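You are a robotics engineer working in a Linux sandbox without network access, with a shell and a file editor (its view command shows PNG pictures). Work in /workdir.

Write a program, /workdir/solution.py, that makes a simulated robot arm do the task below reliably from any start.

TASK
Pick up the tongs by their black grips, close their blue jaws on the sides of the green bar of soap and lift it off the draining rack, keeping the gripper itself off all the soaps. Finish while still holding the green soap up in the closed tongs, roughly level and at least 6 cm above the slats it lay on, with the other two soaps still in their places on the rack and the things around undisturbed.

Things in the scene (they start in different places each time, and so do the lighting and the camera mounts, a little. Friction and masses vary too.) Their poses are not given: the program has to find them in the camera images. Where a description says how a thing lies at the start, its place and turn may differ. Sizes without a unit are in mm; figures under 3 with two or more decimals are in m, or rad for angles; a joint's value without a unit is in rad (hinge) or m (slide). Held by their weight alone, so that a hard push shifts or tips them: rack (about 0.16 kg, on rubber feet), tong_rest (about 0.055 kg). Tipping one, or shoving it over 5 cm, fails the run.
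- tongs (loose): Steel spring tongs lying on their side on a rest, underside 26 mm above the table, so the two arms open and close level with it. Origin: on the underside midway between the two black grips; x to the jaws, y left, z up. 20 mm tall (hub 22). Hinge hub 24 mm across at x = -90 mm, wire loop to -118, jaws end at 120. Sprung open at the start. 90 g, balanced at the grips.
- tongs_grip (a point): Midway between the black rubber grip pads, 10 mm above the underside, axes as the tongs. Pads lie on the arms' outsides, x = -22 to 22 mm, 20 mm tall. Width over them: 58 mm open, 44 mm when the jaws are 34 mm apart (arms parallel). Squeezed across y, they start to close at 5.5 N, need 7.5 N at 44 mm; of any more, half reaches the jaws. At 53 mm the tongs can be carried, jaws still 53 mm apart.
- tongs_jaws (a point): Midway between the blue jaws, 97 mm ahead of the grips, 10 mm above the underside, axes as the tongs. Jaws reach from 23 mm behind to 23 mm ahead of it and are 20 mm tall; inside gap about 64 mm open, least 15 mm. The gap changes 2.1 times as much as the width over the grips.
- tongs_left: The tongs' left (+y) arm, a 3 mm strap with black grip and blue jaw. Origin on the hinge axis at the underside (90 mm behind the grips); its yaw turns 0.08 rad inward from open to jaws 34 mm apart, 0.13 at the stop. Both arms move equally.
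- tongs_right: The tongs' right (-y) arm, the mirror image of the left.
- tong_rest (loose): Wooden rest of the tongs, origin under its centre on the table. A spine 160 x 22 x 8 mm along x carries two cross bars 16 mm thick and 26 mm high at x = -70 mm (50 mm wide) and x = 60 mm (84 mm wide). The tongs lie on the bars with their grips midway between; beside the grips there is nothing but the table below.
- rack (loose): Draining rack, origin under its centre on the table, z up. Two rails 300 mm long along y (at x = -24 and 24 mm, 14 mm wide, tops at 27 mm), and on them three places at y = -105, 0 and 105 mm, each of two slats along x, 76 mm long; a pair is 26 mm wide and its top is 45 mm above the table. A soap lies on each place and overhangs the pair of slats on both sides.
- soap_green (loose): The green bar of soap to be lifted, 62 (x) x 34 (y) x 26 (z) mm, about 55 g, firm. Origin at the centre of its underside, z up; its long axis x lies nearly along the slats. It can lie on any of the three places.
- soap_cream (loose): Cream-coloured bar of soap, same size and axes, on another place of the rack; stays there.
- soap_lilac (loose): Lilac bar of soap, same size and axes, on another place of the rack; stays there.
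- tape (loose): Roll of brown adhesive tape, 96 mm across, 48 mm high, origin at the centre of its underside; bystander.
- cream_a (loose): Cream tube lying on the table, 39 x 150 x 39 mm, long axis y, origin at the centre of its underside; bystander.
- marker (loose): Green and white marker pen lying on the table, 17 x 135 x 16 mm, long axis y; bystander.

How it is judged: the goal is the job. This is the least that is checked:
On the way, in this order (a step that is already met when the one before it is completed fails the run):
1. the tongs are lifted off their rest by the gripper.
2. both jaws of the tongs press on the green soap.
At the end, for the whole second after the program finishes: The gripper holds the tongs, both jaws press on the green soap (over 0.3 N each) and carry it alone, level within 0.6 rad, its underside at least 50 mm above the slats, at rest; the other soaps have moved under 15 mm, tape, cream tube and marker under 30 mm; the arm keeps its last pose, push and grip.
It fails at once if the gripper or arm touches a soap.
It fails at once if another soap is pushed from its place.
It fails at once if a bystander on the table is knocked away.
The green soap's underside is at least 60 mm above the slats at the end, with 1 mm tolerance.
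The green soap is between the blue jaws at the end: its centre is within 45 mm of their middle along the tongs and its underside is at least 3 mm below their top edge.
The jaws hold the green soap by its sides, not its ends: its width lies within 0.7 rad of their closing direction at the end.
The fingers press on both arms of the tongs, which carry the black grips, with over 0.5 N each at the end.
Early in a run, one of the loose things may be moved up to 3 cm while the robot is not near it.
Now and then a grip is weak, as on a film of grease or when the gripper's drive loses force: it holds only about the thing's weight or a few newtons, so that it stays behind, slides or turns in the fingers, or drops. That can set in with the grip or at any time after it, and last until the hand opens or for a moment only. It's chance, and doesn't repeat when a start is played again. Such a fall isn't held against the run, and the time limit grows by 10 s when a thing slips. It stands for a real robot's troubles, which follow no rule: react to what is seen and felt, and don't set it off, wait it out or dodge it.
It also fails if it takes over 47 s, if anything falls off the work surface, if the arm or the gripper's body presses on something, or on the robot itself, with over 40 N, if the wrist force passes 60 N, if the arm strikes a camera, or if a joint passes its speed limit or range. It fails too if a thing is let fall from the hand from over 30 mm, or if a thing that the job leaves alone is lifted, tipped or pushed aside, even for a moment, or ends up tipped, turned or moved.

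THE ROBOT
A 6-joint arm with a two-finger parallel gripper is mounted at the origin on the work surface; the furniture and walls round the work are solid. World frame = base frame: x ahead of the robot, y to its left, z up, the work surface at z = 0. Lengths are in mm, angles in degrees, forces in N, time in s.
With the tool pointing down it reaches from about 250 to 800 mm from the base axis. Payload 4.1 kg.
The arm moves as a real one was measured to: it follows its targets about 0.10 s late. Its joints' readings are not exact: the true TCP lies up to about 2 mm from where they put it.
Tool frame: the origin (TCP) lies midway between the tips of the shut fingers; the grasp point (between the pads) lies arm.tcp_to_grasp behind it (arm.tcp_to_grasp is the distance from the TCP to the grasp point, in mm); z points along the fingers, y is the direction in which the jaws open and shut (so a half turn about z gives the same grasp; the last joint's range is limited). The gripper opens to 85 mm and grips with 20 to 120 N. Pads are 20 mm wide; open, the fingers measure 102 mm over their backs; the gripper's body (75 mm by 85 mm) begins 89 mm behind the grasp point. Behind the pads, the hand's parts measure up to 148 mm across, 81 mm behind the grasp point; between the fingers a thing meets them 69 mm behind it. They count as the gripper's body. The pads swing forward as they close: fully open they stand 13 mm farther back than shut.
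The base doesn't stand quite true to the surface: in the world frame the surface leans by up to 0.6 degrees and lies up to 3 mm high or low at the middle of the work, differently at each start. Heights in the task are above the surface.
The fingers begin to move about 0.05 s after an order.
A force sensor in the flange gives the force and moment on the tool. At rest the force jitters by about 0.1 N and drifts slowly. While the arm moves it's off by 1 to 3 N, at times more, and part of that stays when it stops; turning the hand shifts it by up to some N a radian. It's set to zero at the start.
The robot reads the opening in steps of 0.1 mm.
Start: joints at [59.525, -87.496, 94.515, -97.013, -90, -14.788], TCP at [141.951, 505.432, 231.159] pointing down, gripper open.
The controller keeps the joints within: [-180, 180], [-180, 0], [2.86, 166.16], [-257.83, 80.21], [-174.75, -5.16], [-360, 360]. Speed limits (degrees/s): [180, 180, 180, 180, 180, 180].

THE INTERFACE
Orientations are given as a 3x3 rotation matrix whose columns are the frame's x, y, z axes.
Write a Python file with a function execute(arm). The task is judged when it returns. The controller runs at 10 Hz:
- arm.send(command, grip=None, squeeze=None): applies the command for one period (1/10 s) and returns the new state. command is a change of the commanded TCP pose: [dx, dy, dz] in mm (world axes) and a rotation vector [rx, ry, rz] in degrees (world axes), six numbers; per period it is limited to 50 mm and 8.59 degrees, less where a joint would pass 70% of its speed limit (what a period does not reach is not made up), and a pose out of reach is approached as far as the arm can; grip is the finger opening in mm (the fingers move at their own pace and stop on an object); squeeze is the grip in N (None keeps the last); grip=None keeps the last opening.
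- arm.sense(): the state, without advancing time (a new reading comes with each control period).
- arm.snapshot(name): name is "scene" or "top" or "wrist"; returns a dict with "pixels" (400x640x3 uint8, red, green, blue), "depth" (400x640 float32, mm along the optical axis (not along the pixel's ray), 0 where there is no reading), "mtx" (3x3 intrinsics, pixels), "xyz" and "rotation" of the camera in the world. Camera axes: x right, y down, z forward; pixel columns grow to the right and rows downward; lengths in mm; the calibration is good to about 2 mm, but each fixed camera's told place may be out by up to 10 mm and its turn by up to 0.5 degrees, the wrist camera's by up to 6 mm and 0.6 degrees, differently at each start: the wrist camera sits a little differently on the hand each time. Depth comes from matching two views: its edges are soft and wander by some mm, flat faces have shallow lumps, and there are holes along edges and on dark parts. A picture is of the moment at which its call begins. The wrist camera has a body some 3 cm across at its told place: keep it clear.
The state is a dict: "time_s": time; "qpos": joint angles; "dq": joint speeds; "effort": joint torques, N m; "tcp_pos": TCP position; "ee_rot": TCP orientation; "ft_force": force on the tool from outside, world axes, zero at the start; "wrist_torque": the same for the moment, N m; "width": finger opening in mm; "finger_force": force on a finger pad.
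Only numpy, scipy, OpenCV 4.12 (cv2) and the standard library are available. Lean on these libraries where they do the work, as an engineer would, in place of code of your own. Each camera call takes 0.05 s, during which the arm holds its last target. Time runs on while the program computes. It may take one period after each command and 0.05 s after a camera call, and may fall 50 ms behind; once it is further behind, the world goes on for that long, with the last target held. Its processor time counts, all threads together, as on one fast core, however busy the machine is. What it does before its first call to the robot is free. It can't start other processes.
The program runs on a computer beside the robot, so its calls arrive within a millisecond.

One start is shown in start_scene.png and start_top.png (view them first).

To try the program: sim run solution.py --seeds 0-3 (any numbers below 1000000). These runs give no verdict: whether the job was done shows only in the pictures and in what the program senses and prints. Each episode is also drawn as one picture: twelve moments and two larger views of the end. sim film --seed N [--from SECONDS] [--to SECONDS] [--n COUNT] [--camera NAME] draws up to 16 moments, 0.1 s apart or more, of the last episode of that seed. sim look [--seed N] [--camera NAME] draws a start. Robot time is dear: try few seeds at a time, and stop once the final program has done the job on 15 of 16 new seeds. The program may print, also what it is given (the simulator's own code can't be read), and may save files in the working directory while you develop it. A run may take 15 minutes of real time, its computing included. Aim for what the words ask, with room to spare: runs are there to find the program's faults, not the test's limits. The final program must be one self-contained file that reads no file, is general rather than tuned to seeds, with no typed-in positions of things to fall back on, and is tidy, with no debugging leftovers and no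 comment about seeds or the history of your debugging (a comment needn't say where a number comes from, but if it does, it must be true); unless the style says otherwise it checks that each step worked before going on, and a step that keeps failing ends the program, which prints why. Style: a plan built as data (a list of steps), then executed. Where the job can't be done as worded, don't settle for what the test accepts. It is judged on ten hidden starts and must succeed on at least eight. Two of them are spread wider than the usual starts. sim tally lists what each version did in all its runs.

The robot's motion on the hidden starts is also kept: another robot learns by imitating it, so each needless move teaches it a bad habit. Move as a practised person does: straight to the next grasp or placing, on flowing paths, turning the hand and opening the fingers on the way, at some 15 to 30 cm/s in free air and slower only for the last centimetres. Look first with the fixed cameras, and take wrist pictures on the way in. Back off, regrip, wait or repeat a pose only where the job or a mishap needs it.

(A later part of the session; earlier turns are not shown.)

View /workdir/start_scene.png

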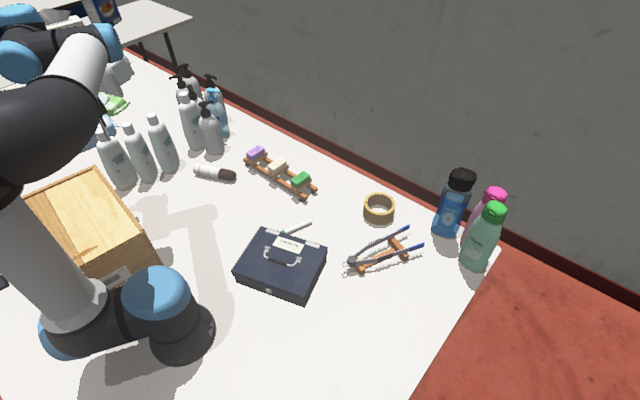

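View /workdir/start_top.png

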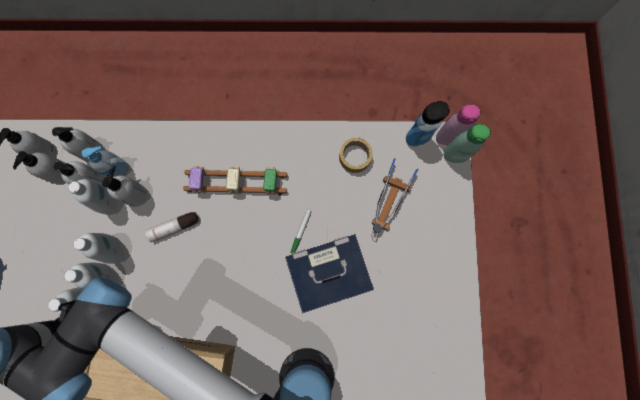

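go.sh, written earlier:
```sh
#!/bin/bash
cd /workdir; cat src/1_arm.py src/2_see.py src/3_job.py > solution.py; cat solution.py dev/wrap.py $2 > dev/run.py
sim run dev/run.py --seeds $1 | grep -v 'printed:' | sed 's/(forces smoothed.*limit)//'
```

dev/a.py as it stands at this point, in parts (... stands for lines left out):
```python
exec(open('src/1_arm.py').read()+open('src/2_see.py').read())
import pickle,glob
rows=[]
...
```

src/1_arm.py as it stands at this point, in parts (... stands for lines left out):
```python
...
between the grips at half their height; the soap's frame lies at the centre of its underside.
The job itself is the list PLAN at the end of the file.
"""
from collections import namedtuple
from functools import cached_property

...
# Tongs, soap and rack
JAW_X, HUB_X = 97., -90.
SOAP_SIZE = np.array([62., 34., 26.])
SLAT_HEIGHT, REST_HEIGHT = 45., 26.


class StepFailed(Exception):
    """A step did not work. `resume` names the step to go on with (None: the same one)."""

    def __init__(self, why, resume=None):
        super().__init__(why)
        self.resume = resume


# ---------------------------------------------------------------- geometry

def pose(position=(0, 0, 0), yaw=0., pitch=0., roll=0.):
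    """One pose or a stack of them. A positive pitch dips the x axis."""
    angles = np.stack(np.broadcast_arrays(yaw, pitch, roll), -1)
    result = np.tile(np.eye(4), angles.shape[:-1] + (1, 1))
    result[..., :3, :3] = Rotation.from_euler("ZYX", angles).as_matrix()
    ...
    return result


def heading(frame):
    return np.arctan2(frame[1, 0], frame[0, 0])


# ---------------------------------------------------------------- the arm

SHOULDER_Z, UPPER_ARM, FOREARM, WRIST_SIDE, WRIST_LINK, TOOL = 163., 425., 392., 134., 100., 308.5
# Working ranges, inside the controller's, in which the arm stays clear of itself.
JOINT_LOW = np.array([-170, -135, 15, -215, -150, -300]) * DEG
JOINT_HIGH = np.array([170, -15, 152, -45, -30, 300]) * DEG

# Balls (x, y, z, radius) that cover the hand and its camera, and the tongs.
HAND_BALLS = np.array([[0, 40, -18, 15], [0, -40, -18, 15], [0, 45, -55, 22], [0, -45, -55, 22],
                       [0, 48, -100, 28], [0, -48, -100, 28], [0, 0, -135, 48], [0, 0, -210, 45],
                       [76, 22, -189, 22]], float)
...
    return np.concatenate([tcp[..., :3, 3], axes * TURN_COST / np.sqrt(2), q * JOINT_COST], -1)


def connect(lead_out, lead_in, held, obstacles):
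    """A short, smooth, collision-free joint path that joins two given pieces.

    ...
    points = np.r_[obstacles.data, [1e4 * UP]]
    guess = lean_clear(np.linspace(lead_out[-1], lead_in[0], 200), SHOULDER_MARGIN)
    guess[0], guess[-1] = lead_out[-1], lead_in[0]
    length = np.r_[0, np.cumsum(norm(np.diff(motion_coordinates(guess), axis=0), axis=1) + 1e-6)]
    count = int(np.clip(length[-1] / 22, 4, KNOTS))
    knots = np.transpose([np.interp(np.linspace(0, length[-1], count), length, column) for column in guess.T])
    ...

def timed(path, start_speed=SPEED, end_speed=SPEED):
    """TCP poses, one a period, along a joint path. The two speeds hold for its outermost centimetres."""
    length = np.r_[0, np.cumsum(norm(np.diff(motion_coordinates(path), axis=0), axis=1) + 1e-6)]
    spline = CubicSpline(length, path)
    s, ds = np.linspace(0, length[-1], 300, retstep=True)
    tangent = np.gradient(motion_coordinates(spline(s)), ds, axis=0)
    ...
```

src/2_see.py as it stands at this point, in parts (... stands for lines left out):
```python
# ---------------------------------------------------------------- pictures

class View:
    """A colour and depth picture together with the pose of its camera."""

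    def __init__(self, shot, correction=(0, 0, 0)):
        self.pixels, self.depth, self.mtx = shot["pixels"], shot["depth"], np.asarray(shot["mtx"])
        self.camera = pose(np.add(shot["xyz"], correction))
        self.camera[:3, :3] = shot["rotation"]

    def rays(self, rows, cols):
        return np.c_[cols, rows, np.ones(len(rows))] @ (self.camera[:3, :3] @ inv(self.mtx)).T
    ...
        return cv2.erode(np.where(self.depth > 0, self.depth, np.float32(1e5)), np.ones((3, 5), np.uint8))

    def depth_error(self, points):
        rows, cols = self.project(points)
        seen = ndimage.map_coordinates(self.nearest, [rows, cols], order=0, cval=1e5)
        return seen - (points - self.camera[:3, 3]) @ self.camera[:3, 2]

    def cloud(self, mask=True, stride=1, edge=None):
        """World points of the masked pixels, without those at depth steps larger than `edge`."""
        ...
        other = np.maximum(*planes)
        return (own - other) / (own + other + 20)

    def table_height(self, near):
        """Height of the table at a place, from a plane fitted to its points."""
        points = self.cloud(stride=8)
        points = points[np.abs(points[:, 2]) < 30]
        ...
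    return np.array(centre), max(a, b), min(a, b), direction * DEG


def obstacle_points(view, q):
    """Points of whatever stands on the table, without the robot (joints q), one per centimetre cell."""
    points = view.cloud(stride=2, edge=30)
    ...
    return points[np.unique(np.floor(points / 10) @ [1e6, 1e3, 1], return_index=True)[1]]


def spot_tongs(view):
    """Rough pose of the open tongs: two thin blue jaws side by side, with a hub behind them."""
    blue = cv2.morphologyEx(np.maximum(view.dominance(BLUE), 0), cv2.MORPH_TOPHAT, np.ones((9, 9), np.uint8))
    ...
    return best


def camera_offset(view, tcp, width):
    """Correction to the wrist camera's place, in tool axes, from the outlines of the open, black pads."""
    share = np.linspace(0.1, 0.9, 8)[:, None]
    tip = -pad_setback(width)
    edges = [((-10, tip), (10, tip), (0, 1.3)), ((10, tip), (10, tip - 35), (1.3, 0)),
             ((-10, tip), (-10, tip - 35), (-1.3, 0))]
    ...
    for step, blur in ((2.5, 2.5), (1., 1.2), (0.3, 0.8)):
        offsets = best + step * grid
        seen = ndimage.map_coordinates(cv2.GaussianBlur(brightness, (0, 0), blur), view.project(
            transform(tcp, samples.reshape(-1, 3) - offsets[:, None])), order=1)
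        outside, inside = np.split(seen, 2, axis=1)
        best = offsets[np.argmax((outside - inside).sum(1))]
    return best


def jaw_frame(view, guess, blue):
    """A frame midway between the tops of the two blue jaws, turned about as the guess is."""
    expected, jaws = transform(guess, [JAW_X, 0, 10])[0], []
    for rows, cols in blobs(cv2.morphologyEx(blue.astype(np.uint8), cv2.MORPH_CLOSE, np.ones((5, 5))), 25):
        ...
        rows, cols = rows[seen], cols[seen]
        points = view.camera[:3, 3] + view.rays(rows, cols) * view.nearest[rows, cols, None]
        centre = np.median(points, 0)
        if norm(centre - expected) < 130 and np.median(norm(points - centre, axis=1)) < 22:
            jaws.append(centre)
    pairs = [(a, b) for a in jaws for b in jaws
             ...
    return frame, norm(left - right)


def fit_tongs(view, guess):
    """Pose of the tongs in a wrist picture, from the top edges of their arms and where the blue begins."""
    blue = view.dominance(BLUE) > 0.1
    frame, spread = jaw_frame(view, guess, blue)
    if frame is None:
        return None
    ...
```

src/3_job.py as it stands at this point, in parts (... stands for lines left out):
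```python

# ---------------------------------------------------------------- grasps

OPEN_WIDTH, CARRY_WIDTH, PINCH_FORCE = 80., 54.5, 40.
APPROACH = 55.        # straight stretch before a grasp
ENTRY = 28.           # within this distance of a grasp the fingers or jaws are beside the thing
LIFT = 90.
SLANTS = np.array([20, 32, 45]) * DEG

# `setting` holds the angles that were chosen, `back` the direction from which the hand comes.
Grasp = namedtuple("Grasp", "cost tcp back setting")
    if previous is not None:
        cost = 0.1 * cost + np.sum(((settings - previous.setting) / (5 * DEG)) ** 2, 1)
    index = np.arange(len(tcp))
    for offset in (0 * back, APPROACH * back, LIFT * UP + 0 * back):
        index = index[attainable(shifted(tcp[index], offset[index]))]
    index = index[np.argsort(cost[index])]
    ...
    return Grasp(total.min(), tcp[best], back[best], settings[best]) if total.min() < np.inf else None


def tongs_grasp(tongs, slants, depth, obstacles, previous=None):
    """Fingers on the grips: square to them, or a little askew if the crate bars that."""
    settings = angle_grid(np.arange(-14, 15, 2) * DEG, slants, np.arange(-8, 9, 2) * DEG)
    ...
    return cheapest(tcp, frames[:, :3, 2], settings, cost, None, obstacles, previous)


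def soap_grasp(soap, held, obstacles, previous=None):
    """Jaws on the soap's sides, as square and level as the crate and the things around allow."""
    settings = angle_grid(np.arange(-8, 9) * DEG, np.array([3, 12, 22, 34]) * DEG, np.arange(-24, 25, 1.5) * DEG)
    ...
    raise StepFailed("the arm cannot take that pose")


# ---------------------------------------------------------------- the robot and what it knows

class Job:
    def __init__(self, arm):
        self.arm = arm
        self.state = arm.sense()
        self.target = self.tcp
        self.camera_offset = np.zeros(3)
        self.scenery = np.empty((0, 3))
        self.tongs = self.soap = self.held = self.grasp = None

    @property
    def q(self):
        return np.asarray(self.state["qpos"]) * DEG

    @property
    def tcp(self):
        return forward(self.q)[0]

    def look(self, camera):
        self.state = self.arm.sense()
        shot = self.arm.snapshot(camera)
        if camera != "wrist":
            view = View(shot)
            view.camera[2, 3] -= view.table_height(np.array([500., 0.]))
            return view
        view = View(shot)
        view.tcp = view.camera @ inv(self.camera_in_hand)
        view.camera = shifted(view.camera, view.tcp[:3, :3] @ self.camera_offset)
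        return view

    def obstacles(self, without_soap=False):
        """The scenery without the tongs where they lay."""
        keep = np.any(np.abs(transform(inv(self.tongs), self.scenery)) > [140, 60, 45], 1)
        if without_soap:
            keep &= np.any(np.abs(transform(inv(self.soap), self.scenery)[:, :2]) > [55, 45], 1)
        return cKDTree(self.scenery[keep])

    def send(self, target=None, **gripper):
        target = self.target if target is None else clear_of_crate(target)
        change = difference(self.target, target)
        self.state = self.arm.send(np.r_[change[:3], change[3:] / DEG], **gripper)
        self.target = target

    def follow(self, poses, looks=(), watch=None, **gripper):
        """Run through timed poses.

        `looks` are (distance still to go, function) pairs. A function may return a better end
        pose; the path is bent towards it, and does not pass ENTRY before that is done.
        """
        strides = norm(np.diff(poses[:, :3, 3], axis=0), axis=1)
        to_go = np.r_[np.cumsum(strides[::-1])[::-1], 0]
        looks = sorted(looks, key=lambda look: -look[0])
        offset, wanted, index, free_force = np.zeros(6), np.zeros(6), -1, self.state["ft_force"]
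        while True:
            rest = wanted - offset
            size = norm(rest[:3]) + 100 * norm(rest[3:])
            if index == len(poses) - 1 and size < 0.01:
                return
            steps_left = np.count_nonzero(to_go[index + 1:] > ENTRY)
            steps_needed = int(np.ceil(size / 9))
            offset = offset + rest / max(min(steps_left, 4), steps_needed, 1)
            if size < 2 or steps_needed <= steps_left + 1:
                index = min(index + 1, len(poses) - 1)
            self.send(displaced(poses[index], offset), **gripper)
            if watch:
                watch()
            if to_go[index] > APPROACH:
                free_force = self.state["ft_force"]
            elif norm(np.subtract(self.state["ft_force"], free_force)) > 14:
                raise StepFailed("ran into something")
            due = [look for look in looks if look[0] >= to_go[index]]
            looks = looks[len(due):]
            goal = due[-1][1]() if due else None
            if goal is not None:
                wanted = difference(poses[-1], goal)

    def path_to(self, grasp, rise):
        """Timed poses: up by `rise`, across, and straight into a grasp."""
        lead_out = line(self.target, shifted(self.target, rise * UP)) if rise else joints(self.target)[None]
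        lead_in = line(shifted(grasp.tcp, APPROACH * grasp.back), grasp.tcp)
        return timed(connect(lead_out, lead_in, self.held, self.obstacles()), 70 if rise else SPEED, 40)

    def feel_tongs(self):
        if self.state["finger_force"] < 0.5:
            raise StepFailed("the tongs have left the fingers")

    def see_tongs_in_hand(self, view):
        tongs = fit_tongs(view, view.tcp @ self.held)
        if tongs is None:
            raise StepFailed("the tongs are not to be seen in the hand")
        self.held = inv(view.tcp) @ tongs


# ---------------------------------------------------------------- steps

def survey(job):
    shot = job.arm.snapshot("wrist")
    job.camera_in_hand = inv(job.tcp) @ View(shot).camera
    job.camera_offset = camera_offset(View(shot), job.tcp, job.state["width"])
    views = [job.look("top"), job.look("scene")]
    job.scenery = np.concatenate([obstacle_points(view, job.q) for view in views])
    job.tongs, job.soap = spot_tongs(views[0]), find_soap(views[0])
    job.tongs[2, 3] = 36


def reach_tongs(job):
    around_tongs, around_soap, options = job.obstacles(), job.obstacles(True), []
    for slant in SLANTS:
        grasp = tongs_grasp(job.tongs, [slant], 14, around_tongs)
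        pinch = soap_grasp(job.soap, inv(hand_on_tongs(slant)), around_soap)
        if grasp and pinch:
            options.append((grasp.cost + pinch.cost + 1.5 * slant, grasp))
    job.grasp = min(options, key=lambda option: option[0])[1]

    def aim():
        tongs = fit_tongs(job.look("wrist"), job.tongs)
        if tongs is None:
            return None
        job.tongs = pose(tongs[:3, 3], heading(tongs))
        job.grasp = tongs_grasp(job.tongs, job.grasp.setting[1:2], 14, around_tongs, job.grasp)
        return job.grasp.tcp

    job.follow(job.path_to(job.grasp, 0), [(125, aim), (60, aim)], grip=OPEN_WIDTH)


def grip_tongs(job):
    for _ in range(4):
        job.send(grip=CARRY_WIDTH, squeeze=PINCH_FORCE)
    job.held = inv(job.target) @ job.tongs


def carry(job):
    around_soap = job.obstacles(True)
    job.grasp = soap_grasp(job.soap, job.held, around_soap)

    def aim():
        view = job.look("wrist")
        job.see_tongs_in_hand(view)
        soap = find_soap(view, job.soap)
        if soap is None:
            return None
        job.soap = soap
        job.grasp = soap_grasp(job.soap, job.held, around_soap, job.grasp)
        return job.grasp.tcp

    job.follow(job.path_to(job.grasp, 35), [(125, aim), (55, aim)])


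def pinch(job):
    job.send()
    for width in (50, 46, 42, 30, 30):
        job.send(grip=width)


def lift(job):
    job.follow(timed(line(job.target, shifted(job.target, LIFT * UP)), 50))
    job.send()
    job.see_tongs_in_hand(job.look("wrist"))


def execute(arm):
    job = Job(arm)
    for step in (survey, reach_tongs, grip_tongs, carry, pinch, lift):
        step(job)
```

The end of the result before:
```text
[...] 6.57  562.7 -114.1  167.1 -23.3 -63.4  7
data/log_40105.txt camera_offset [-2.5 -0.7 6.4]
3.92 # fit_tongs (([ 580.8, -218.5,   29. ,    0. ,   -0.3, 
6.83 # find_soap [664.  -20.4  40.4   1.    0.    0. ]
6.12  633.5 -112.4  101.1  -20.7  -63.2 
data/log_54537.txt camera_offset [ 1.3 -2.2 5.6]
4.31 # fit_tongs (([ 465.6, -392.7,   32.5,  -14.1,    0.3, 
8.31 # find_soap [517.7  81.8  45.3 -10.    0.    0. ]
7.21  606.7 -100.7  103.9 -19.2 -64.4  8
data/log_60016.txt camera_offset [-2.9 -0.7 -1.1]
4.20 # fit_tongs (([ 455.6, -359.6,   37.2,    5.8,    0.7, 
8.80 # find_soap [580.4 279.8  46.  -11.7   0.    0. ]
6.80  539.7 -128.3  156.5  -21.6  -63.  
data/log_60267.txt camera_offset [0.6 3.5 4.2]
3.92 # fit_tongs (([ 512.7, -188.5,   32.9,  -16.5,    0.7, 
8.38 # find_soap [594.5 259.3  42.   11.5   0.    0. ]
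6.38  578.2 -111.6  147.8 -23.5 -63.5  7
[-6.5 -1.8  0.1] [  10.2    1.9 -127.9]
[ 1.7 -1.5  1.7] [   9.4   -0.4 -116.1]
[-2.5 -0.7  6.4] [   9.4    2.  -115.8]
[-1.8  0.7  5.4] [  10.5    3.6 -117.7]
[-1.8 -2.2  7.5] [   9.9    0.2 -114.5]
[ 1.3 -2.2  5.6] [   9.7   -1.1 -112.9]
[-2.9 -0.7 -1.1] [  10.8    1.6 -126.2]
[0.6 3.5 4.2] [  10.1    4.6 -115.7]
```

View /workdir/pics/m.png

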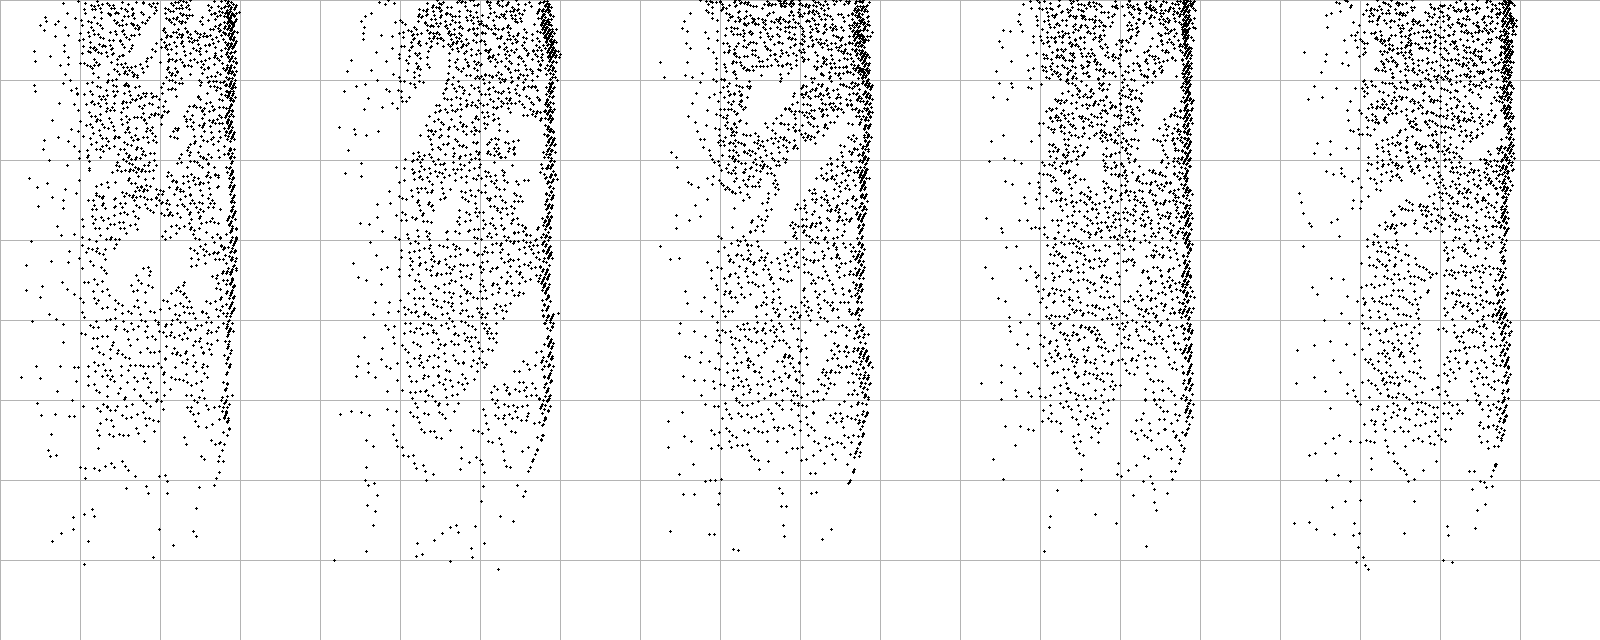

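```bash
cd /workdir; python3 - <<'E'
s=open('src/1_arm.py').read()
a=s.index('class StepFailed');b=s.index('# ------',a)
s=s[:a]+'''class StepFailed(Exception):
    """A step did not work."""


class TongsLoose(StepFailed):
    """The tongs are not in the hand and have to be fetched."""


class PoorGrip(StepFailed):
    """The tongs are in the hand, but cannot be worked as they are held."""


'''+s[b:]
s=s.replace("SLAT_HEIGHT, REST_HEIGHT = 45., 26.\n","SLAT_HEIGHT = 45.\n")
s=s.replace("[[0, 40, -18, 15], [0, -40, -18, 15], [0, 45, -55, 22], [0, -45, -55, 22],","[[0, 35, -18, 14], [0, -35, -18, 14], [0, 40, -58, 20], [0, -40, -58, 20],")
s=s.replace('''    length = np.r_[0, np.cumsum(norm(np.diff(motion_coordinates(path), axis=0), axis=1) + 1e-6)]
''','''    if not np.all(np.isfinite(path)):
        raise StepFailed("the path leaves the arm's reach")
    length = path_length(path)
''').replace('''np.r_[0, np.cumsum(norm(np.diff(motion_coordinates(guess), axis=0), axis=1) + 1e-6)]''','path_length(guess)')
s=s.replace('''def connect(''','''def path_length(path):
    return np.r_[0, np.cumsum(norm(np.diff(motion_coordinates(path), axis=0), axis=1) + 1e-6)]


def connect(''')
s=s.replace('''def heading(frame):
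    return np.arctan2(frame[1, 0], frame[0, 0])
''','''def heading(frame):
    return np.arctan2(frame[1, 0], frame[0, 0])


def tilt(frame):
    return np.arccos(min(frame[2, 2], 1))
''')
open('src/1_arm.py','w').write(s)

s=open('src/2_see.py').read()
s=s.replace("tip = -pad_setback(width)","tip = -pad_setback(width) - 2")
s=s.replace('''    """A colour and depth picture together with the pose of its camera."""

    def __init__(self, shot, correction=(0, 0, 0)):''','''    """A colour and depth picture with the poses of its camera and of the hand at that moment."""

    def __init__(self, shot, tcp):''').replace('''pose(np.add(shot["xyz"], correction))
        self.camera[:3, :3] = shot["rotation"]
''','''pose(shot["xyz"])
        self.camera[:3, :3] = shot["rotation"]
        self.tcp = tcp
''')
s=s.replace("def camera_offset(view, tcp, width)","def camera_offset(view, width)").replace("transform(tcp, samples","transform(view.tcp, samples")
s=s.replace('''        rows, cols = self.project(points)
        seen = ndimage.map_coordinates(self.nearest, [rows, cols], order=0, cval=1e5)
        return seen - (points - self.camera[:3, 3]) @ self.camera[:3, 2]
''','''        """How far the picture sees beyond each point; very large where it shows nothing."""
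        seen = ndimage.map_coordinates(self.nearest, self.project(points), order=0, cval=1e5)
        depth = (points - self.camera[:3, 3]) @ self.camera[:3, 2]
        return np.where(depth > 0, seen - depth, 1e5)
''')
s=s.replace('''    def table_height(self, near):
        """Height of the table at a place, from a plane fitted to its points."""''','''    def table_height(self, near):
        """Height of the table at a place, from a plane fitted to its points."""''')
a=s.index('def obstacle_points');b=s.index('def spot_tongs')
s=s[:a]+'''def thinned(points, cell):
    return points[np.unique(np.floor(points / cell) @ [1e6, 1e3, 1], return_index=True)[1]]


def within(frame, points, low, high):
    """Which points lie in a box given in a frame."""
    local = transform(inv(frame), points)
    return np.all((local > low) & (local < high), 1)


'''+s[b:]
s=s.replace("def jaw_frame(view, guess, blue):","def jaw_frame(view, guess, blue, search):").replace("norm(centre - expected) < 130","norm(centre - expected) < search")
s=s.replace("def fit_tongs(view, guess):","def fit_tongs(view, guess, search=130.):").replace("jaw_frame(view, guess, blue)\n","jaw_frame(view, guess, blue, search)\n")
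s+='''
def soap_between_jaws(view, tongs):
    """Whether a soap's worth of green lies between the jaws, about level with their top edges."""
    green = view.cloud(view.dominance(GREEN) > 0.06, stride=2)
    green = green[within(tongs, green, (JAW_X - 55, -30, -5), (JAW_X + 55, 30, 27))]
    return len(green) > 250 and abs(np.median(transform(inv(tongs), green)[:, 0]) - JAW_X) < 28

'''
open('src/2_see.py','w').write(s)

s=open('src/3_job.py').read()
s=s[:s.index('# ---------------------------------------------------------------- the robot and')]
s=s.replace("OPEN_WIDTH, CARRY_WIDTH, PINCH_FORCE = 80., 54.5, 40.","FULL_WIDTH, OPEN_WIDTH, CARRY_WIDTH, PINCH_FORCE = 85., 75., 54.5, 40.")
s=s.replace("SLANTS = np.array([20, 32, 45]) * DEG\n","SLANTS = np.array([20, 32, 45]) * DEG     # a slanting hand keeps the arm back, and the jaws in the camera's view\n")
a=s.index('def tongs_grasp');b=s.index('def soap_grasp')
s=s[:a]+'''def tongs_grasp(tongs, slant, table, obstacles, previous=None):
    """Fingers on the grips: square to them, or askew if the crate or a thing nearby bars that."""
    depth = np.clip(tongs[2, 3] - table - 4, 6, 14)
    square = np.array([[0, slant, 0]])
    askew = angle_grid(np.arange(-24, 25, 2) * DEG, [slant], np.linspace(-1, 1, 11) * depth / 60)
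    for settings in (square, askew):
        yaw, slants, roll = settings.T
        frames = tongs @ pose(yaw=yaw, roll=roll)
        cost = (yaw / (5 * DEG)) ** 2 + (roll / (4 * DEG)) ** 2
        tcp = frames @ hand_on_tongs(slants, depth - 25 * np.abs(roll))
        grasp = cheapest(tcp, frames[:, :3, 2], settings, cost, None, obstacles, previous)
        if grasp:
            return grasp
    return None


'''+s[b:]
s=s.replace("for offset in (0 * back, APPROACH * back, LIFT * UP + 0 * back):","lift = 0 if held is None else LIFT\n    for offset in (0 * back, APPROACH * back, lift * UP + 0 * back):")
s+='''# ---------------------------------------------------------------- the robot and what it knows

TONGS_BOX = (-130, -50, -8), (130, 50, 30)
TONGS_TOP = np.array([[x, y, 10.] for x in range(-100, 121, 20) for y in (-25, 25)])
WORK_CENTRE = np.array([500., 0.])      # where the fixed cameras' heights are referred to the table


class Job:
    """The arm, and what is known of the scene. `held` is the tongs' pose in the hand, or None."""

    def __init__(self, arm):
        self.arm = arm
        self.state = arm.sense()
        self.target = self.tcp
        view = View(arm.snapshot("wrist"), self.tcp)
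        self.camera_mount = inv(self.tcp) @ view.camera
        self.camera_offset = camera_offset(view, self.state["width"])
        self.scenery = self.table_points = np.empty((0, 3))
        self.table = 0.
        self.tongs = self.rest = self.soap = self.held = self.grasp = self.pinched = None
        self.failed_lifts = 0

    @property
    def q(self):
        return np.asarray(self.state["qpos"]) * DEG

    @property
    def tcp(self):
        return forward(self.q)[0]

    # Seeing

    def look(self, camera):
        self.state = self.arm.sense()
        view = View(self.arm.snapshot(camera), self.tcp)
        if camera == "wrist":
            view.tcp = view.camera @ inv(self.camera_mount)
            view.camera[:3, 3] += view.tcp[:3, :3] @ self.camera_offset
        else:
            view.camera[2, 3] -= view.table_height(WORK_CENTRE)
        return view

    def update_scenery(self, view):
        """Forget the obstacle points that a picture sees through; add those it shows, but not the robot."""
        close_up = np.median(view.depth[::20, ::20]) < 600
        points = view.cloud(stride=5, edge=6) if close_up else view.cloud(stride=2, edge=30)
        reach = norm(points[:, :2], axis=1)
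        points = thinned(points[(points[:, 2] > 18) & (points[:, 2] < 300) & (reach > 215) & (reach < 950)], 10)
        for centre, radius in zip(*body_balls(joints(view.tcp), None)):
            points = points[norm(points - centre, axis=1) > radius + (22 if close_up else 35)]
        if self.held is not None:
            points = points[~within(view.tcp @ self.held, points, (-140, -55, -25), (140, 55, 30))]
        beyond = view.depth_error(self.scenery)
        self.scenery = thinned(np.r_[points, self.scenery[(beyond < (6 if close_up else 20)) | (beyond > 1e4)]], 10)

    def obstacles(self, without_soap=False, with_tongs=False):
        points = self.scenery[~within(self.tongs, self.scenery, *TONGS_BOX)]
        if without_soap:
            points = points[~within(self.soap, points, (-55, -45, -12), (55, 45, 60))]
        return cKDTree(np.r_[points, transform(self.tongs, TONGS_TOP)] if with_tongs else points)

    def see_lying_tongs(self, view, guess, search=130.):
        tongs = fit_tongs(view, guess, search)
        if tongs is not None:
            self.tongs = tongs if tilt(tongs) > 4 * DEG else pose(tongs[:3, 3], heading(tongs))
            self.table = view.table_height(tongs[:3, 3])
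            self.update_scenery(view)
        return tongs is not None

    def see_held_tongs(self, view):
        """Measure the tongs' pose in the hand; returns the angle by which they have turned in it."""
        tongs = fit_tongs(view, view.tcp @ self.held)
        if tongs is None:
            self.feel_tongs()
            raise PoorGrip("the tongs are not where they should be in the hand")
        before, self.held = self.held, inv(view.tcp) @ tongs
        return norm(difference(before, self.held)[3:])

    # Feeling

    def feel_tongs(self):
        if self.state["finger_force"] < 0.3:
            self.send()
            if self.state["finger_force"] < 0.3:
                raise TongsLoose("the fingers do not feel the tongs")

    def pinching(self):
        return self.state["finger_force"] > 0.4 * PINCH_FORCE and 37.5 < self.state["width"] < 49

    # Moving

    def send(self, target=None, **gripper):
        """One period towards a pose, or more if it is too far for one."""
        target = self.target if target is None else clear_of_crate(target)
        change = difference(self.target, target)
        for parts in range(int(max(norm(change[:3]) / 42, norm(change[3:]) / (8.4 * DEG))) + 1, 0, -1):
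            goal = clear_of_crate(displaced(self.target, difference(self.target, target) / parts))
            change = difference(self.target, goal)
            if norm(change[3:]) > 8.55 * DEG or np.abs(joints(goal) - joints(self.target)).max() > 12.4 * DEG:
                raise StepFailed("the crate is in the way")
            self.state = self.arm.send(np.r_[change[:3], change[3:] / DEG], **gripper)
            self.target = goal

    def follow(self, poses, looks=(), watch=None, **gripper):
        """Run through timed poses. Returns False if the hand meets something in the last stretch.

        `looks` are (distance still to go, function) pairs. A function may return a better end
        pose; the path is bent towards it, and does not pass ENTRY before that is done.
        """
        strides = norm(np.diff(poses[:, :3, 3], axis=0), axis=1)
        to_go = np.r_[np.cumsum(strides[::-1])[::-1], 0]
        looks = sorted(looks, key=lambda look: -look[0])
        offset, wanted, index, free_force = np.zeros(6), np.zeros(6), -1, self.state["ft_force"]
        while True:
            rest = wanted - offset
            size = norm(rest[:3]) + 100 * norm(rest[3:])
            if index == len(poses) - 1 and size < 0.01:
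                return True
            steps_left = np.count_nonzero(to_go[index + 1:] > ENTRY)
            steps_needed = int(np.ceil(size / 9))
            offset = offset + rest / max(min(steps_left, 4), steps_needed, 1)
            if steps_needed <= steps_left + 1:
                index = min(index + 1, len(poses) - 1)
            self.send(displaced(poses[index], offset), **gripper)
            if watch:
                watch()
            if to_go[index] > APPROACH or index < 2:
                free_force = self.state["ft_force"]
            elif norm(np.subtract(self.state["ft_force"], free_force)) > 10:
                return False
            due = [look for look in looks if look[0] >= to_go[index]]
            looks = looks[len(due):]
            goal = due[-1][1]() if due else None
            if goal is not None:
                if abs(joints(goal)[0] - joints(poses[-1])[0]) > 12 * DEG:
                    raise StepFailed("the grasp needs another way round the crate")
                wanted = difference(poses[-1], goal)

    def path_to(self, grasp, rise=0., end_speed=40.):
        """Timed poses: up by `rise`, across, and straight into a grasp."""
        away = difference(grasp.tcp, self.target)
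        if norm(np.cross(away[:3], grasp.back)) < 4 + 0.1 * away[:3] @ grasp.back and norm(away[3:]) < 6 * DEG:
            return timed(line(self.target, grasp.tcp), end_speed=end_speed)
        lead_out = line(self.target, shifted(self.target, rise * UP)) if rise else joints(self.target)[None]
        lead_in = line(shifted(grasp.tcp, APPROACH * grasp.back), grasp.tcp)
        path = connect(lead_out, lead_in, self.held, self.obstacles(with_tongs=self.held is None))
        return timed(path, 70 if rise else SPEED, end_speed)

    def move_by(self, offset):
        self.follow(timed(line(self.target, shifted(self.target, offset)), 70))

    def fingers(self, *widths):
        for width in widths:
            self.send(grip=width, squeeze=PINCH_FORCE)

    # Choosing

    def choose_tongs_grasp(self, tongs):
        """The grasp of the tongs that, together with the pinch it allows, is the squarest."""
        around_tongs, around_soap, options = self.obstacles(), self.obstacles(without_soap=True), []
        for slant in SLANTS:
            grasp = tongs_grasp(tongs, slant, self.table, around_tongs)
            if grasp:
                pinch = soap_grasp(self.soap, inv(hand_on_tongs(slant)), around_soap)
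                options.append((grasp.cost + (pinch.cost if pinch else 100) + 1.5 * slant, grasp))
        if not options:
            raise TongsLoose("the tongs lie where the hand cannot take them")
        return min(options, key=lambda option: option[0])[1]


# ---------------------------------------------------------------- the steps of the job

def survey(job):
    views = [job.look("top"), job.look("scene")]
    for view in views:
        job.update_scenery(view)
        job.tongs = spot_tongs(view) if job.tongs is None else job.tongs
        job.soap = find_soap(view) if job.soap is None else job.soap
    if job.tongs is None or job.soap is None:
        raise StepFailed("the fixed cameras do not show the " + ("tongs" if job.tongs is None else "green soap"))
    job.tongs[2, 3] = REST_HEIGHT + 10
    points = views[0].cloud(stride=4)
    job.table_points = points[np.abs(points[:, 2]) < 9] * [1, 1, 0]


def reach_tongs(job):
    def aim(last):
        if not job.see_lying_tongs(job.look("wrist"), job.tongs):
            if last and not sightings:
                raise TongsLoose("the wrist camera does not show the tongs")
            return None
        sightings.append(job.tongs)
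        job.grasp = tongs_grasp(job.tongs, job.grasp.setting[1], job.table, job.obstacles(), job.grasp)
        if job.grasp is None:
            raise TongsLoose("the tongs need another grasp")
        return job.grasp.tcp

    sightings = []
    job.grasp = job.choose_tongs_grasp(job.tongs)
    width = OPEN_WIDTH if abs(job.grasp.setting[0]) < 7 * DEG else FULL_WIDTH
    if not job.follow(job.path_to(job.grasp), [(125, lambda: aim(False)), (60, lambda: aim(True))], grip=width):
        raise TongsLoose("the fingers met something on the way to the grips")
    if job.rest is None:
        job.rest = job.tongs


def grip_tongs(job):
    job.fingers(CARRY_WIDTH, CARRY_WIDTH)
    job.held = inv(hand_on_tongs(job.grasp.setting[1], grip_depth(job.tongs, job.table)))
    job.failed_lifts = 0
    view = job.look("top")
    job.update_scenery(view)
    soap = find_soap(view)
    job.soap = job.soap if soap is None else soap
    job.fingers(CARRY_WIDTH)
    job.feel_tongs()


def carry_to_soap(job):
    def check_grip(view):
        job.see_held_tongs(view)
        bearing = transform(inv(job.held), [10, 0, -pad_setback(CARRY_WIDTH)])[0]
        slant = np.arctan2(job.held[2, 0], job.held[0, 0])
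        if abs(bearing[0] - 3) > 15 or bearing[2] - 20 * np.sin(slant) > 1 or not 5 * DEG < slant < 56 * DEG:
            raise PoorGrip("the tongs have slipped too far in the fingers")

    def aim(last):
        view = job.look("wrist")
        check_grip(view)
        soap = find_soap(view, job.soap)
        if soap is None:
            if last and not sightings:
                raise StepFailed("the wrist camera does not show the green soap")
            soap = job.soap
        else:
            sightings.append(soap)
        job.soap = soap
        job.update_scenery(view)
        if not sightings:
            return None
        job.grasp = soap_grasp(soap, job.held, job.obstacles(without_soap=True), job.grasp)
        if job.grasp is None:
            raise PoorGrip("the jaws cannot reach the soap with this grip")
        return job.grasp.tcp

    job.grasp = soap_grasp(job.soap, job.held, job.obstacles(without_soap=True))
    if job.grasp is None:
        raise PoorGrip("the jaws cannot reach the soap with this grip")
    looks = [(125, lambda: aim(False)), (APPROACH, lambda: aim(True))]
    if not job.follow(job.path_to(job.grasp, rise_needed(job)), looks, job.feel_tongs):
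        raise StepFailed("the tongs met something on the way to the soap")


def pinch_soap(job):
    view = job.look("wrist")
    if job.see_held_tongs(view) > 4 * DEG or not soap_between_jaws(view, view.tcp @ job.held):
        raise StepFailed("the soap is not between the jaws")
    job.fingers(51, 46, 42, 30)
    for _ in range(3):
        if job.pinching():
            job.pinched = job.target @ job.held
            return
        job.send()
    job.feel_tongs()
    if job.state["finger_force"] < 0.4 * PINCH_FORCE:
        raise PoorGrip("the fingers are too weak to close the tongs")
    raise StepFailed("the jaws did not close on the soap's sides")


def lift_soap(job):
    def feel():
        job.feel_tongs()
        if not job.pinching():
            raise StepFailed("the pinch on the soap gave way")

    def check():
        view = job.look("wrist")
        turn = job.see_held_tongs(view)
        if not soap_between_jaws(view, view.tcp @ job.held):
            raise StepFailed("the soap has left the jaws")
        if turn > 7 * DEG:
            raise StepFailed("the tongs turn in the fingers under the soap's weight")

    job.failed_lifts += 1
    slats = max(job.soap[2, 3], SLAT_HEIGHT - 5)
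    top = shifted(job.target, (slats + LIFT - job.soap[2, 3]) * UP)
    job.follow(timed(line(job.target, top), 50), [(LIFT - 25, check)], feel)
    job.send()
    feel()
    check()
    soap = job.tcp @ job.held @ inv(job.pinched) @ job.soap
    if soap[2, 3] - slats < 72:
        raise StepFailed("the soap is not high enough")
    print(f"Holding the green soap {soap[2, 3] - slats:.0f} mm above the slats.")


# ---------------------------------------------------------------- remedies after a mishap

def rise_needed(job):
    """Straight lift that frees tongs which still lie where they were taken."""
    return 35. if norm(difference(job.tongs, job.target @ job.held)[:3]) < 20 else 0.


def release_soap(job):
    """Put a lifted soap back, open the jaws and draw them clear."""
    pinched, job.pinched = job.pinched, None
    if pinched is not None:
        view = job.look("wrist")
        tongs = fit_tongs(view, view.tcp @ job.held)
        if tongs is not None:
            job.held = inv(view.tcp) @ tongs
        if job.pinching() or soap_between_jaws(view, view.tcp @ job.held):
            level = pinched @ inv(job.held)
            goal = level if attainable(level) else job.grasp.tcp
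            job.follow(timed(line(job.target, goal), end_speed=40), watch=job.feel_tongs)
    job.fingers(48, CARRY_WIDTH, CARRY_WIDTH)
    job.feel_tongs()
    tongs = job.target @ job.held
    jaws = transform(inv(job.soap) @ tongs, [JAW_X, 0, 0])[0]
    if norm(jaws[:2]) < 70 and jaws[2] < APPROACH + 10:
        job.move_by((APPROACH + 20 - jaws[2]) * tongs[:3, 2])


def refind_soap(job):
    view = job.look("wrist")
    job.see_held_tongs(view)
    job.update_scenery(view)
    for camera in ("wrist", "top", "scene"):
        soap = find_soap(view if camera == "wrist" else job.look(camera))
        if soap is not None:
            job.soap = soap
            break
    else:
        raise StepFailed("no camera shows the green soap lying flat")
    if job.failed_lifts >= 2 or job.state["width"] > CARRY_WIDTH + 1.5:
        raise PoorGrip("the grip on the tongs stays weak")


def set_tongs_down(job):
    """Lay the tongs on the nearest free patch of table, or on their rest."""
    grasp = job.choose_tongs_grasp(job.rest)
    spots = thinned(job.table_points, 35)
    spots = spots[norm(spots[:, :2] - job.target[:2, 3], axis=1) < 320] + (job.table + 10) * UP
    places = np.concatenate([pose(spots, np.full(len(spots), heading(job.soap) + yaw * DEG))
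                             for yaw in (-50, -25, 0, 25, 50)])
    places = places[attainable(places @ hand_on_tongs(grasp.setting[1]), SHOULDER_MARGIN + 1)]
    footprint = [[x, y, 0] for x in range(-130, 131, 13) for y in range(-60, 61, 15)]
    bare = cKDTree(job.table_points[:, :2]).query(transform(places, footprint)[..., :2], distance_upper_bound=12)[0]
    places = np.r_[places[np.isfinite(bare).all(1)], [job.rest]]
    tcp = places @ inv(job.held)
    fingertips = transform(tcp, [[x, 0, -pad_setback(CARRY_WIDTH)] for x in (-10, 10)])[..., 2].min(1)
    tcp = shifted(tcp, np.maximum(job.table + 3 - fingertips, 0)[:, None] * UP)
    cost = 5 * norm(joints(tcp) - job.q, axis=1)
    place = cheapest(tcp, places[:, :3, 2], places, cost, None, job.obstacles(), None)
    if place is None:
        raise PoorGrip("there is nowhere to lay the tongs down")
    job.follow(job.path_to(place, rise_needed(job), end_speed=20), watch=job.feel_tongs)


def let_go(job):
    """Open the hand and draw it clear of what lies below."""
    if job.held is not None:
        job.tongs = job.tcp @ job.held
        job.held = job.pinched = None
        job.fingers(OPEN_WIDTH, OPEN_WIDTH, OPEN_WIDTH)
    top = min(job.tongs[2, 3], 60) + APPROACH
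    if job.target[2, 3] < top - 5:
        job.move_by((top - job.target[2, 3]) * UP)


def refind_tongs(job):
    """Look for the tongs from where the hand is, then with the fixed cameras, then from higher up."""
    def in_wrist_view():
        view = job.look("wrist")
        soap = find_soap(view)
        job.soap = job.soap if soap is None else soap
        return any(job.see_lying_tongs(view, pose(job.tongs[:3, 3] * [1, 1, 0], heading(job.tongs) + yaw * DEG), 330)
                   for yaw in (0, 50, -50, 100, -100))

    if in_wrist_view():
        return
    for camera in ("top", "scene"):
        view = job.look(camera)
        tongs = spot_tongs(view)
        if tongs is not None and norm(difference(tongs, job.tongs)[:2]) > 15:
            job.tongs = tongs
            job.update_scenery(view)
            return
    offsets = np.mgrid[-160:161:40, -160:161:40, 170:171].reshape(3, -1).T
    lookouts = pose(job.tongs[:3, 3] * [1, 1, 0] + offsets, np.full(len(offsets), heading(job.tongs)),
                    -SLANTS[0], np.pi)
    lookout = cheapest(lookouts, 0 * offsets, offsets, norm(offsets, axis=1), None, job.obstacles(), None)
    if lookout:
        job.follow(timed(connect(joints(job.target)[None], joints(lookout.tcp)[None], None, job.obstacles())))
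    if not in_wrist_view():
        raise TongsLoose("no camera shows the tongs")


# ---------------------------------------------------------------- the plan

TAKE_TONGS = [reach_tongs, grip_tongs]
TAKE_SOAP = [carry_to_soap, pinch_soap, lift_soap]
PLAN = [survey] + TAKE_TONGS + TAKE_SOAP

# What is left to do after each kind of failure.
REMEDIES = {
    StepFailed: [release_soap, refind_soap] + TAKE_SOAP,
    PoorGrip: [release_soap, set_tongs_down, let_go, refind_tongs] + TAKE_TONGS + TAKE_SOAP,
    TongsLoose: [let_go, refind_tongs] + TAKE_TONGS + TAKE_SOAP,
}
TRIES = 4


def execute(arm):
    job, steps, failures = Job(arm), list(PLAN), Counter()
    while steps:
        step = steps.pop(0)
        try:
            step(job)
        except StepFailed as failure:
            failures[step] += 1
            print(f"{step.__name__}: {failure}")
            if failures[step] == TRIES:
                print(f"Giving up: {step.__name__} has failed {TRIES} times.")
                return
            if step is survey:
                steps = list(PLAN)
            else:
                steps = list(REMEDIES[TongsLoose if job.held is None else type(failure)])
'''
s=s.replace('''def tongs_grasp(tongs''','''def grip_depth(tongs, table):
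    """How far below the middle of the grips the fingertips may go."""
    return np.clip(tongs[2, 3] - table - 4, 6, 14)


def tongs_grasp(tongs''').replace("    depth = np.clip(tongs[2, 3] - table - 4, 6, 14)\n","    depth = grip_depth(tongs, table)\n").replace("failed_lifts","lifts_tried")
open('src/3_job.py','w').write(s)
s=open('src/1_arm.py').read()
s=s.replace("SLAT_HEIGHT = 45.\n","SLAT_HEIGHT, REST_HEIGHT = 45., 26.\n").replace("import namedtuple","import Counter, namedtuple")
open('src/1_arm.py','w').write(s)
E
rm data/log_* data/sn_*; bash dev/go.sh 6-17 | grep -v drawn
```

```text
seed 6: ran (9.02 s, 0.07 s of it while the program computed)
  peaks : {'wrist_N': 5.51, 'joint_speed': 0.44}
    v/run.py", line 1080, in execute
        step(job)
        ~~~~^^^^^
      File "/workdir/dev/run.py", line 911, in carry_to_soap
        if not job.follow(job.path_to(job.grasp, rise_needed(job)), looks, job.feel_tongs):
               ~~~~~~~~~~^^^^^^^^^^^^^^^^^^^^^^^^^^^^^^^^^^^^^^^^^^^^^^^^^^^^^^^^^^^^^^^^^
      File "/workdir/dev/run.py", line 794, in follow
        goal = due[-1][1]() if due else None
               ~~~~~~~~~~^^
      File "/workdir/dev/run.py", line 910, in <lambda>
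        looks = [(125, lambda: aim(False)), (APPROACH, lambda: aim(True))]
                               ~~~^^^^^^^
      File "/workdir/dev/run.py", line 897, in aim
        sightings.append(soap)
        ^^^^^^^^^
    NameError: name 'sightings' is not defined
    
    log 43637 mingap 1.3 end w,f 54.6 6.3 pinch (0.2, array([-1.,  3., -3.])) hand [ -6.4  -0.4 -12.2   0.3 -33.1   0. ]
seed 7: ran (8.32 s, 0.07 s of it while the program computed)
  peaks : {'wrist_N': 4.81, 'joint_speed': 0.48}
    v/run.py", line 1080, in execute
        step(job)
        ~~~~^^^^^
      File "/workdir/dev/run.py", line 911, in carry_to_soap
        if not job.follow(job.path_to(job.grasp, rise_needed(job)), looks, job.feel_tongs):
               ~~~~~~~~~~^^^^^^^^^^^^^^^^^^^^^^^^^^^^^^^^^^^^^^^^^^^^^^^^^^^^^^^^^^^^^^^^^
      File "/workdir/dev/run.py", line 794, in follow
        goal = due[-1][1]() if due else None
               ~~~~~~~~~~^^
      File "/workdir/dev/run.py", line 910, in <lambda>
        looks = [(125, lambda: aim(False)), (APPROACH, lambda: aim(True))]
                               ~~~^^^^^^^
      File "/workdir/dev/run.py", line 897, in aim
        sightings.append(soap)
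        ^^^^^^^^^
    NameError: name 'sightings' is not defined
    
    log 43157 mingap 1.4 end w,f 54.6 6.2 pinch (0.2, array([ 0. ,  3. , -4.5])) hand [ -8.4  -0.2 -14.   -0.1 -20.3   0. ]
seed 8: ran (8.7 s, 0.05 s of it while the program computed)
  peaks : {'wrist_N': 6.26, 'joint_speed': 0.42}
    v/run.py", line 1080, in execute
        step(job)
        ~~~~^^^^^
      File "/workdir/dev/run.py", line 911, in carry_to_soap
        if not job.follow(job.path_to(job.grasp, rise_needed(job)), looks, job.feel_tongs):
               ~~~~~~~~~~^^^^^^^^^^^^^^^^^^^^^^^^^^^^^^^^^^^^^^^^^^^^^^^^^^^^^^^^^^^^^^^^^
      File "/workdir/dev/run.py", line 794, in follow
        goal = due[-1][1]() if due else None
               ~~~~~~~~~~^^
      File "/workdir/dev/run.py", line 910, in <lambda>
        looks = [(125, lambda: aim(False)), (APPROACH, lambda: aim(True))]
                               ~~~^^^^^^^
      File "/workdir/dev/run.py", line 897, in aim
        sightings.append(soap)
        ^^^^^^^^^
    NameError: name 'sightings' is not defined
    
    log 31355 mingap 1.4 end w,f 54.6 6.2 pinch (0.2, array([0., 3., 3.])) hand [ -7.3   0.1 -14.2   0.4 -20.6   0.4]
seed 9: ran (9.87 s, 0.12 s of it while the program computed)
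  peaks : {'wrist_N': 5.23, 'joint_speed': 0.49}
    v/run.py", line 1080, in execute
        step(job)
        ~~~~^^^^^
      File "/workdir/dev/run.py", line 911, in carry_to_soap
        if not job.follow(job.path_to(job.grasp, rise_needed(job)), looks, job.feel_tongs):
               ~~~~~~~~~~^^^^^^^^^^^^^^^^^^^^^^^^^^^^^^^^^^^^^^^^^^^^^^^^^^^^^^^^^^^^^^^^^
      File "/workdir/dev/run.py", line 794, in follow
        goal = due[-1][1]() if due else None
               ~~~~~~~~~~^^
      File "/workdir/dev/run.py", line 910, in <lambda>
        looks = [(125, lambda: aim(False)), (APPROACH, lambda: aim(True))]
                               ~~~^^^^^^^
      File "/workdir/dev/run.py", line 897, in aim
        sightings.append(soap)
        ^^^^^^^^^
    NameError: name 'sightings' is not defined
    
    log 37164 mingap 1.3 end w,f 54.6 6.1 pinch (3.3, array([ -5.,   3., -15.])) hand [ -5.1  -0.2 -12.3   0.8 -32.8  -0.3]
seed 10: ran (8.22 s, 0.07 s of it while the program computed)
  peaks : {'wrist_N': 6.25, 'joint_speed': 0.49}
    run.py", line 1080, in execute
        step(job)
        ~~~~^^^^^
      File "/workdir/dev/run.py", line 911, in carry_to_soap
        if not job.follow(job.path_to(job.grasp, rise_needed(job)), looks, job.feel_tongs):
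               ~~~~~~~~~~^^^^^^^^^^^^^^^^^^^^^^^^^^^^^^^^^^^^^^^^^^^^^^^^^^^^^^^^^^^^^^^^^
      File "/workdir/dev/run.py", line 794, in follow
        goal = due[-1][1]() if due else None
               ~~~~~~~~~~^^
      File "/workdir/dev/run.py", line 910, in <lambda>
        looks = [(125, lambda: aim(False)), (APPROACH, lambda: aim(True))]
                               ~~~^^^^^^^
      File "/workdir/dev/run.py", line 900, in aim
        if not sightings:
               ^^^^^^^^^
    NameError: name 'sightings' is not defined
    
    log 50093 mingap 1.3 end w,f 54.6 6.2 pinch (0.4, array([2. , 3. , 4.5])) hand [ -1.6  -0.4 -12.    0.5 -33.3  -0.4]
seed 11: ran (9.88 s, 0.13 s of it while the program computed)
  peaks : {'wrist_N': 6.02, 'joint_speed': 0.52}
    run.py", line 1080, in execute
        step(job)
        ~~~~^^^^^
      File "/workdir/dev/run.py", line 911, in carry_to_soap
        if not job.follow(job.path_to(job.grasp, rise_needed(job)), looks, job.feel_tongs):
               ~~~~~~~~~~^^^^^^^^^^^^^^^^^^^^^^^^^^^^^^^^^^^^^^^^^^^^^^^^^^^^^^^^^^^^^^^^^
      File "/workdir/dev/run.py", line 794, in follow
        goal = due[-1][1]() if due else None
               ~~~~~~~~~~^^
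      File "/workdir/dev/run.py", line 910, in <lambda>
        looks = [(125, lambda: aim(False)), (APPROACH, lambda: aim(True))]
                               ~~~^^^^^^^
      File "/workdir/dev/run.py", line 900, in aim
        if not sightings:
               ^^^^^^^^^
    NameError: name 'sightings' is not defined
    
    log 21334 mingap 1.3 end w,f 54.6 6.9 pinch (0.8, array([-2. ,  3. , -7.5])) hand [ -0.9   1.2  -7.2  -3.3 -45.7   8. ]
seed 12: ran (10.34 s, 0.24 s of it while the program computed)
  peaks : {'wrist_N': 5.29, 'joint_speed': 0.41}
    0.1 reach_tongs: the tongs lie where the hand cannot take them
    run.py", line 1080, in execute
        step(job)
        ~~~~^^^^^
      File "/workdir/dev/run.py", line 911, in carry_to_soap
        if not job.follow(job.path_to(job.grasp, rise_needed(job)), looks, job.feel_tongs):
               ~~~~~~~~~~^^^^^^^^^^^^^^^^^^^^^^^^^^^^^^^^^^^^^^^^^^^^^^^^^^^^^^^^^^^^^^^^^
      File "/workdir/dev/run.py", line 794, in follow
        goal = due[-1][1]() if due else None
               ~~~~~~~~~~^^
      File "/workdir/dev/run.py", line 910, in <lambda>
        looks = [(125, lambda: aim(False)), (APPROACH, lambda: aim(True))]
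                               ~~~^^^^^^^
      File "/workdir/dev/run.py", line 900, in aim
        if not sightings:
               ^^^^^^^^^
    NameError: name 'sightings' is not defined
    
    log 21276 mingap 1.4 end w,f 54.6 6.1 pinch (0.0, array([0., 3., 0.])) hand [ -4.7  -0.5 -12.3   0.6 -32.6  -0.6]
seed 13: ran (9.25 s, 0.1 s of it while the program computed)
  peaks : {'wrist_N': 10.54, 'joint_speed': 0.42}
    run.py", line 1080, in execute
        step(job)
        ~~~~^^^^^
      File "/workdir/dev/run.py", line 911, in carry_to_soap
        if not job.follow(job.path_to(job.grasp, rise_needed(job)), looks, job.feel_tongs):
               ~~~~~~~~~~^^^^^^^^^^^^^^^^^^^^^^^^^^^^^^^^^^^^^^^^^^^^^^^^^^^^^^^^^^^^^^^^^
      File "/workdir/dev/run.py", line 794, in follow
        goal = due[-1][1]() if due else None
               ~~~~~~~~~~^^
      File "/workdir/dev/run.py", line 910, in <lambda>
        looks = [(125, lambda: aim(False)), (APPROACH, lambda: aim(True))]
                               ~~~^^^^^^^
      File "/workdir/dev/run.py", line 900, in aim
        if not sightings:
               ^^^^^^^^^
    NameError: name 'sightings' is not defined
    
    log 59387 mingap 1.4 end w,f 54.6 7.1 pinch (0.0, array([0., 3., 0.])) hand [ -6.8   1.7  -9.6  -3.3 -20.1  11.2]
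seed 14: ran (9.59 s, 0.14 s of it while the program computed)
  peaks : {'wrist_N': 5.08, 'joint_speed': 0.49}
    v/run.py", line 1080, in execute
        step(job)
        ~~~~^^^^^
      File "/workdir/dev/run.py", line 911, in carry_to_soap
        if not job.follow(job.path_to(job.grasp, rise_needed(job)), looks, job.feel_tongs):
               ~~~~~~~~~~^^^^^^^^^^^^^^^^^^^^^^^^^^^^^^^^^^^^^^^^^^^^^^^^^^^^^^^^^^^^^^^^^
      File "/workdir/dev/run.py", line 794, in follow
        goal = due[-1][1]() if due else None
               ~~~~~~~~~~^^
      File "/workdir/dev/run.py", line 910, in <lambda>
        looks = [(125, lambda: aim(False)), (APPROACH, lambda: aim(True))]
                               ~~~^^^^^^^
      File "/workdir/dev/run.py", line 897, in aim
        sightings.append(soap)
        ^^^^^^^^^
    NameError: name 'sightings' is not defined
    
    log 20772 mingap 1.3 end w,f 54.6 6.2 pinch (3.8, array([ -5. ,   3. , -16.5])) hand [ -4.3  -0.1 -12.3   0.3 -32.9  -0.8]
seed 15: ran (9.1 s, 0.05 s of it while the program computed)
  peaks : {'wrist_N': 5.21, 'joint_speed': 0.37}
    v/run.py", line 1080, in execute
        step(job)
        ~~~~^^^^^
      File "/workdir/dev/run.py", line 911, in carry_to_soap
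        if not job.follow(job.path_to(job.grasp, rise_needed(job)), looks, job.feel_tongs):
               ~~~~~~~~~~^^^^^^^^^^^^^^^^^^^^^^^^^^^^^^^^^^^^^^^^^^^^^^^^^^^^^^^^^^^^^^^^^
      File "/workdir/dev/run.py", line 794, in follow
        goal = due[-1][1]() if due else None
               ~~~~~~~~~~^^
      File "/workdir/dev/run.py", line 910, in <lambda>
        looks = [(125, lambda: aim(False)), (APPROACH, lambda: aim(True))]
                               ~~~^^^^^^^
      File "/workdir/dev/run.py", line 897, in aim
        sightings.append(soap)
        ^^^^^^^^^
    NameError: name 'sightings' is not defined
    
    log 31113 mingap 1.4 end w,f 54.6 6.2 pinch (0.0, array([0., 3., 0.])) hand [ -7.5  -0.4 -14.2   0.3 -20.7  -0.7]
seed 16: ran (9.15 s, 0.1 s of it while the program computed)
  peaks : {'wrist_N': 4.74, 'joint_speed': 0.42}
    run.py", line 1080, in execute
        step(job)
        ~~~~^^^^^
      File "/workdir/dev/run.py", line 911, in carry_to_soap
        if not job.follow(job.path_to(job.grasp, rise_needed(job)), looks, job.feel_tongs):
               ~~~~~~~~~~^^^^^^^^^^^^^^^^^^^^^^^^^^^^^^^^^^^^^^^^^^^^^^^^^^^^^^^^^^^^^^^^^
      File "/workdir/dev/run.py", line 794, in follow
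        goal = due[-1][1]() if due else None
               ~~~~~~~~~~^^
      File "/workdir/dev/run.py", line 910, in <lambda>
        looks = [(125, lambda: aim(False)), (APPROACH, lambda: aim(True))]
                               ~~~^^^^^^^
      File "/workdir/dev/run.py", line 900, in aim
        if not sightings:
               ^^^^^^^^^
    NameError: name 'sightings' is not defined
    
    log 24445 mingap 1.4 end w,f 54.6 6.2 pinch (0.6, array([2., 3., 6.])) hand [ -4.9   0.2 -12.    0.4 -32.8   0.5]
seed 17: ran (7.84 s, 0.09 s of it while the program computed)
  peaks : {'wrist_N': 4.49, 'joint_speed': 0.44}
    run.py", line 1080, in execute
        step(job)
        ~~~~^^^^^
      File "/workdir/dev/run.py", line 911, in carry_to_soap
        if not job.follow(job.path_to(job.grasp, rise_needed(job)), looks, job.feel_tongs):
               ~~~~~~~~~~^^^^^^^^^^^^^^^^^^^^^^^^^^^^^^^^^^^^^^^^^^^^^^^^^^^^^^^^^^^^^^^^^
      File "/workdir/dev/run.py", line 794, in follow
        goal = due[-1][1]() if due else None
               ~~~~~~~~~~^^
      File "/workdir/dev/run.py", line 910, in <lambda>
        looks = [(125, lambda: aim(False)), (APPROACH, lambda: aim(True))]
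                               ~~~^^^^^^^
      File "/workdir/dev/run.py", line 900, in aim
        if not sightings:
               ^^^^^^^^^
    NameError: name 'sightings' is not defined
    
    log 43212 mingap 1.3 end w,f 54.6 6.2 pinch (0.1, array([1. , 3. , 1.5])) hand [ -4.    0.1 -10.    0.4 -45.6  -0.6]
12 run
```

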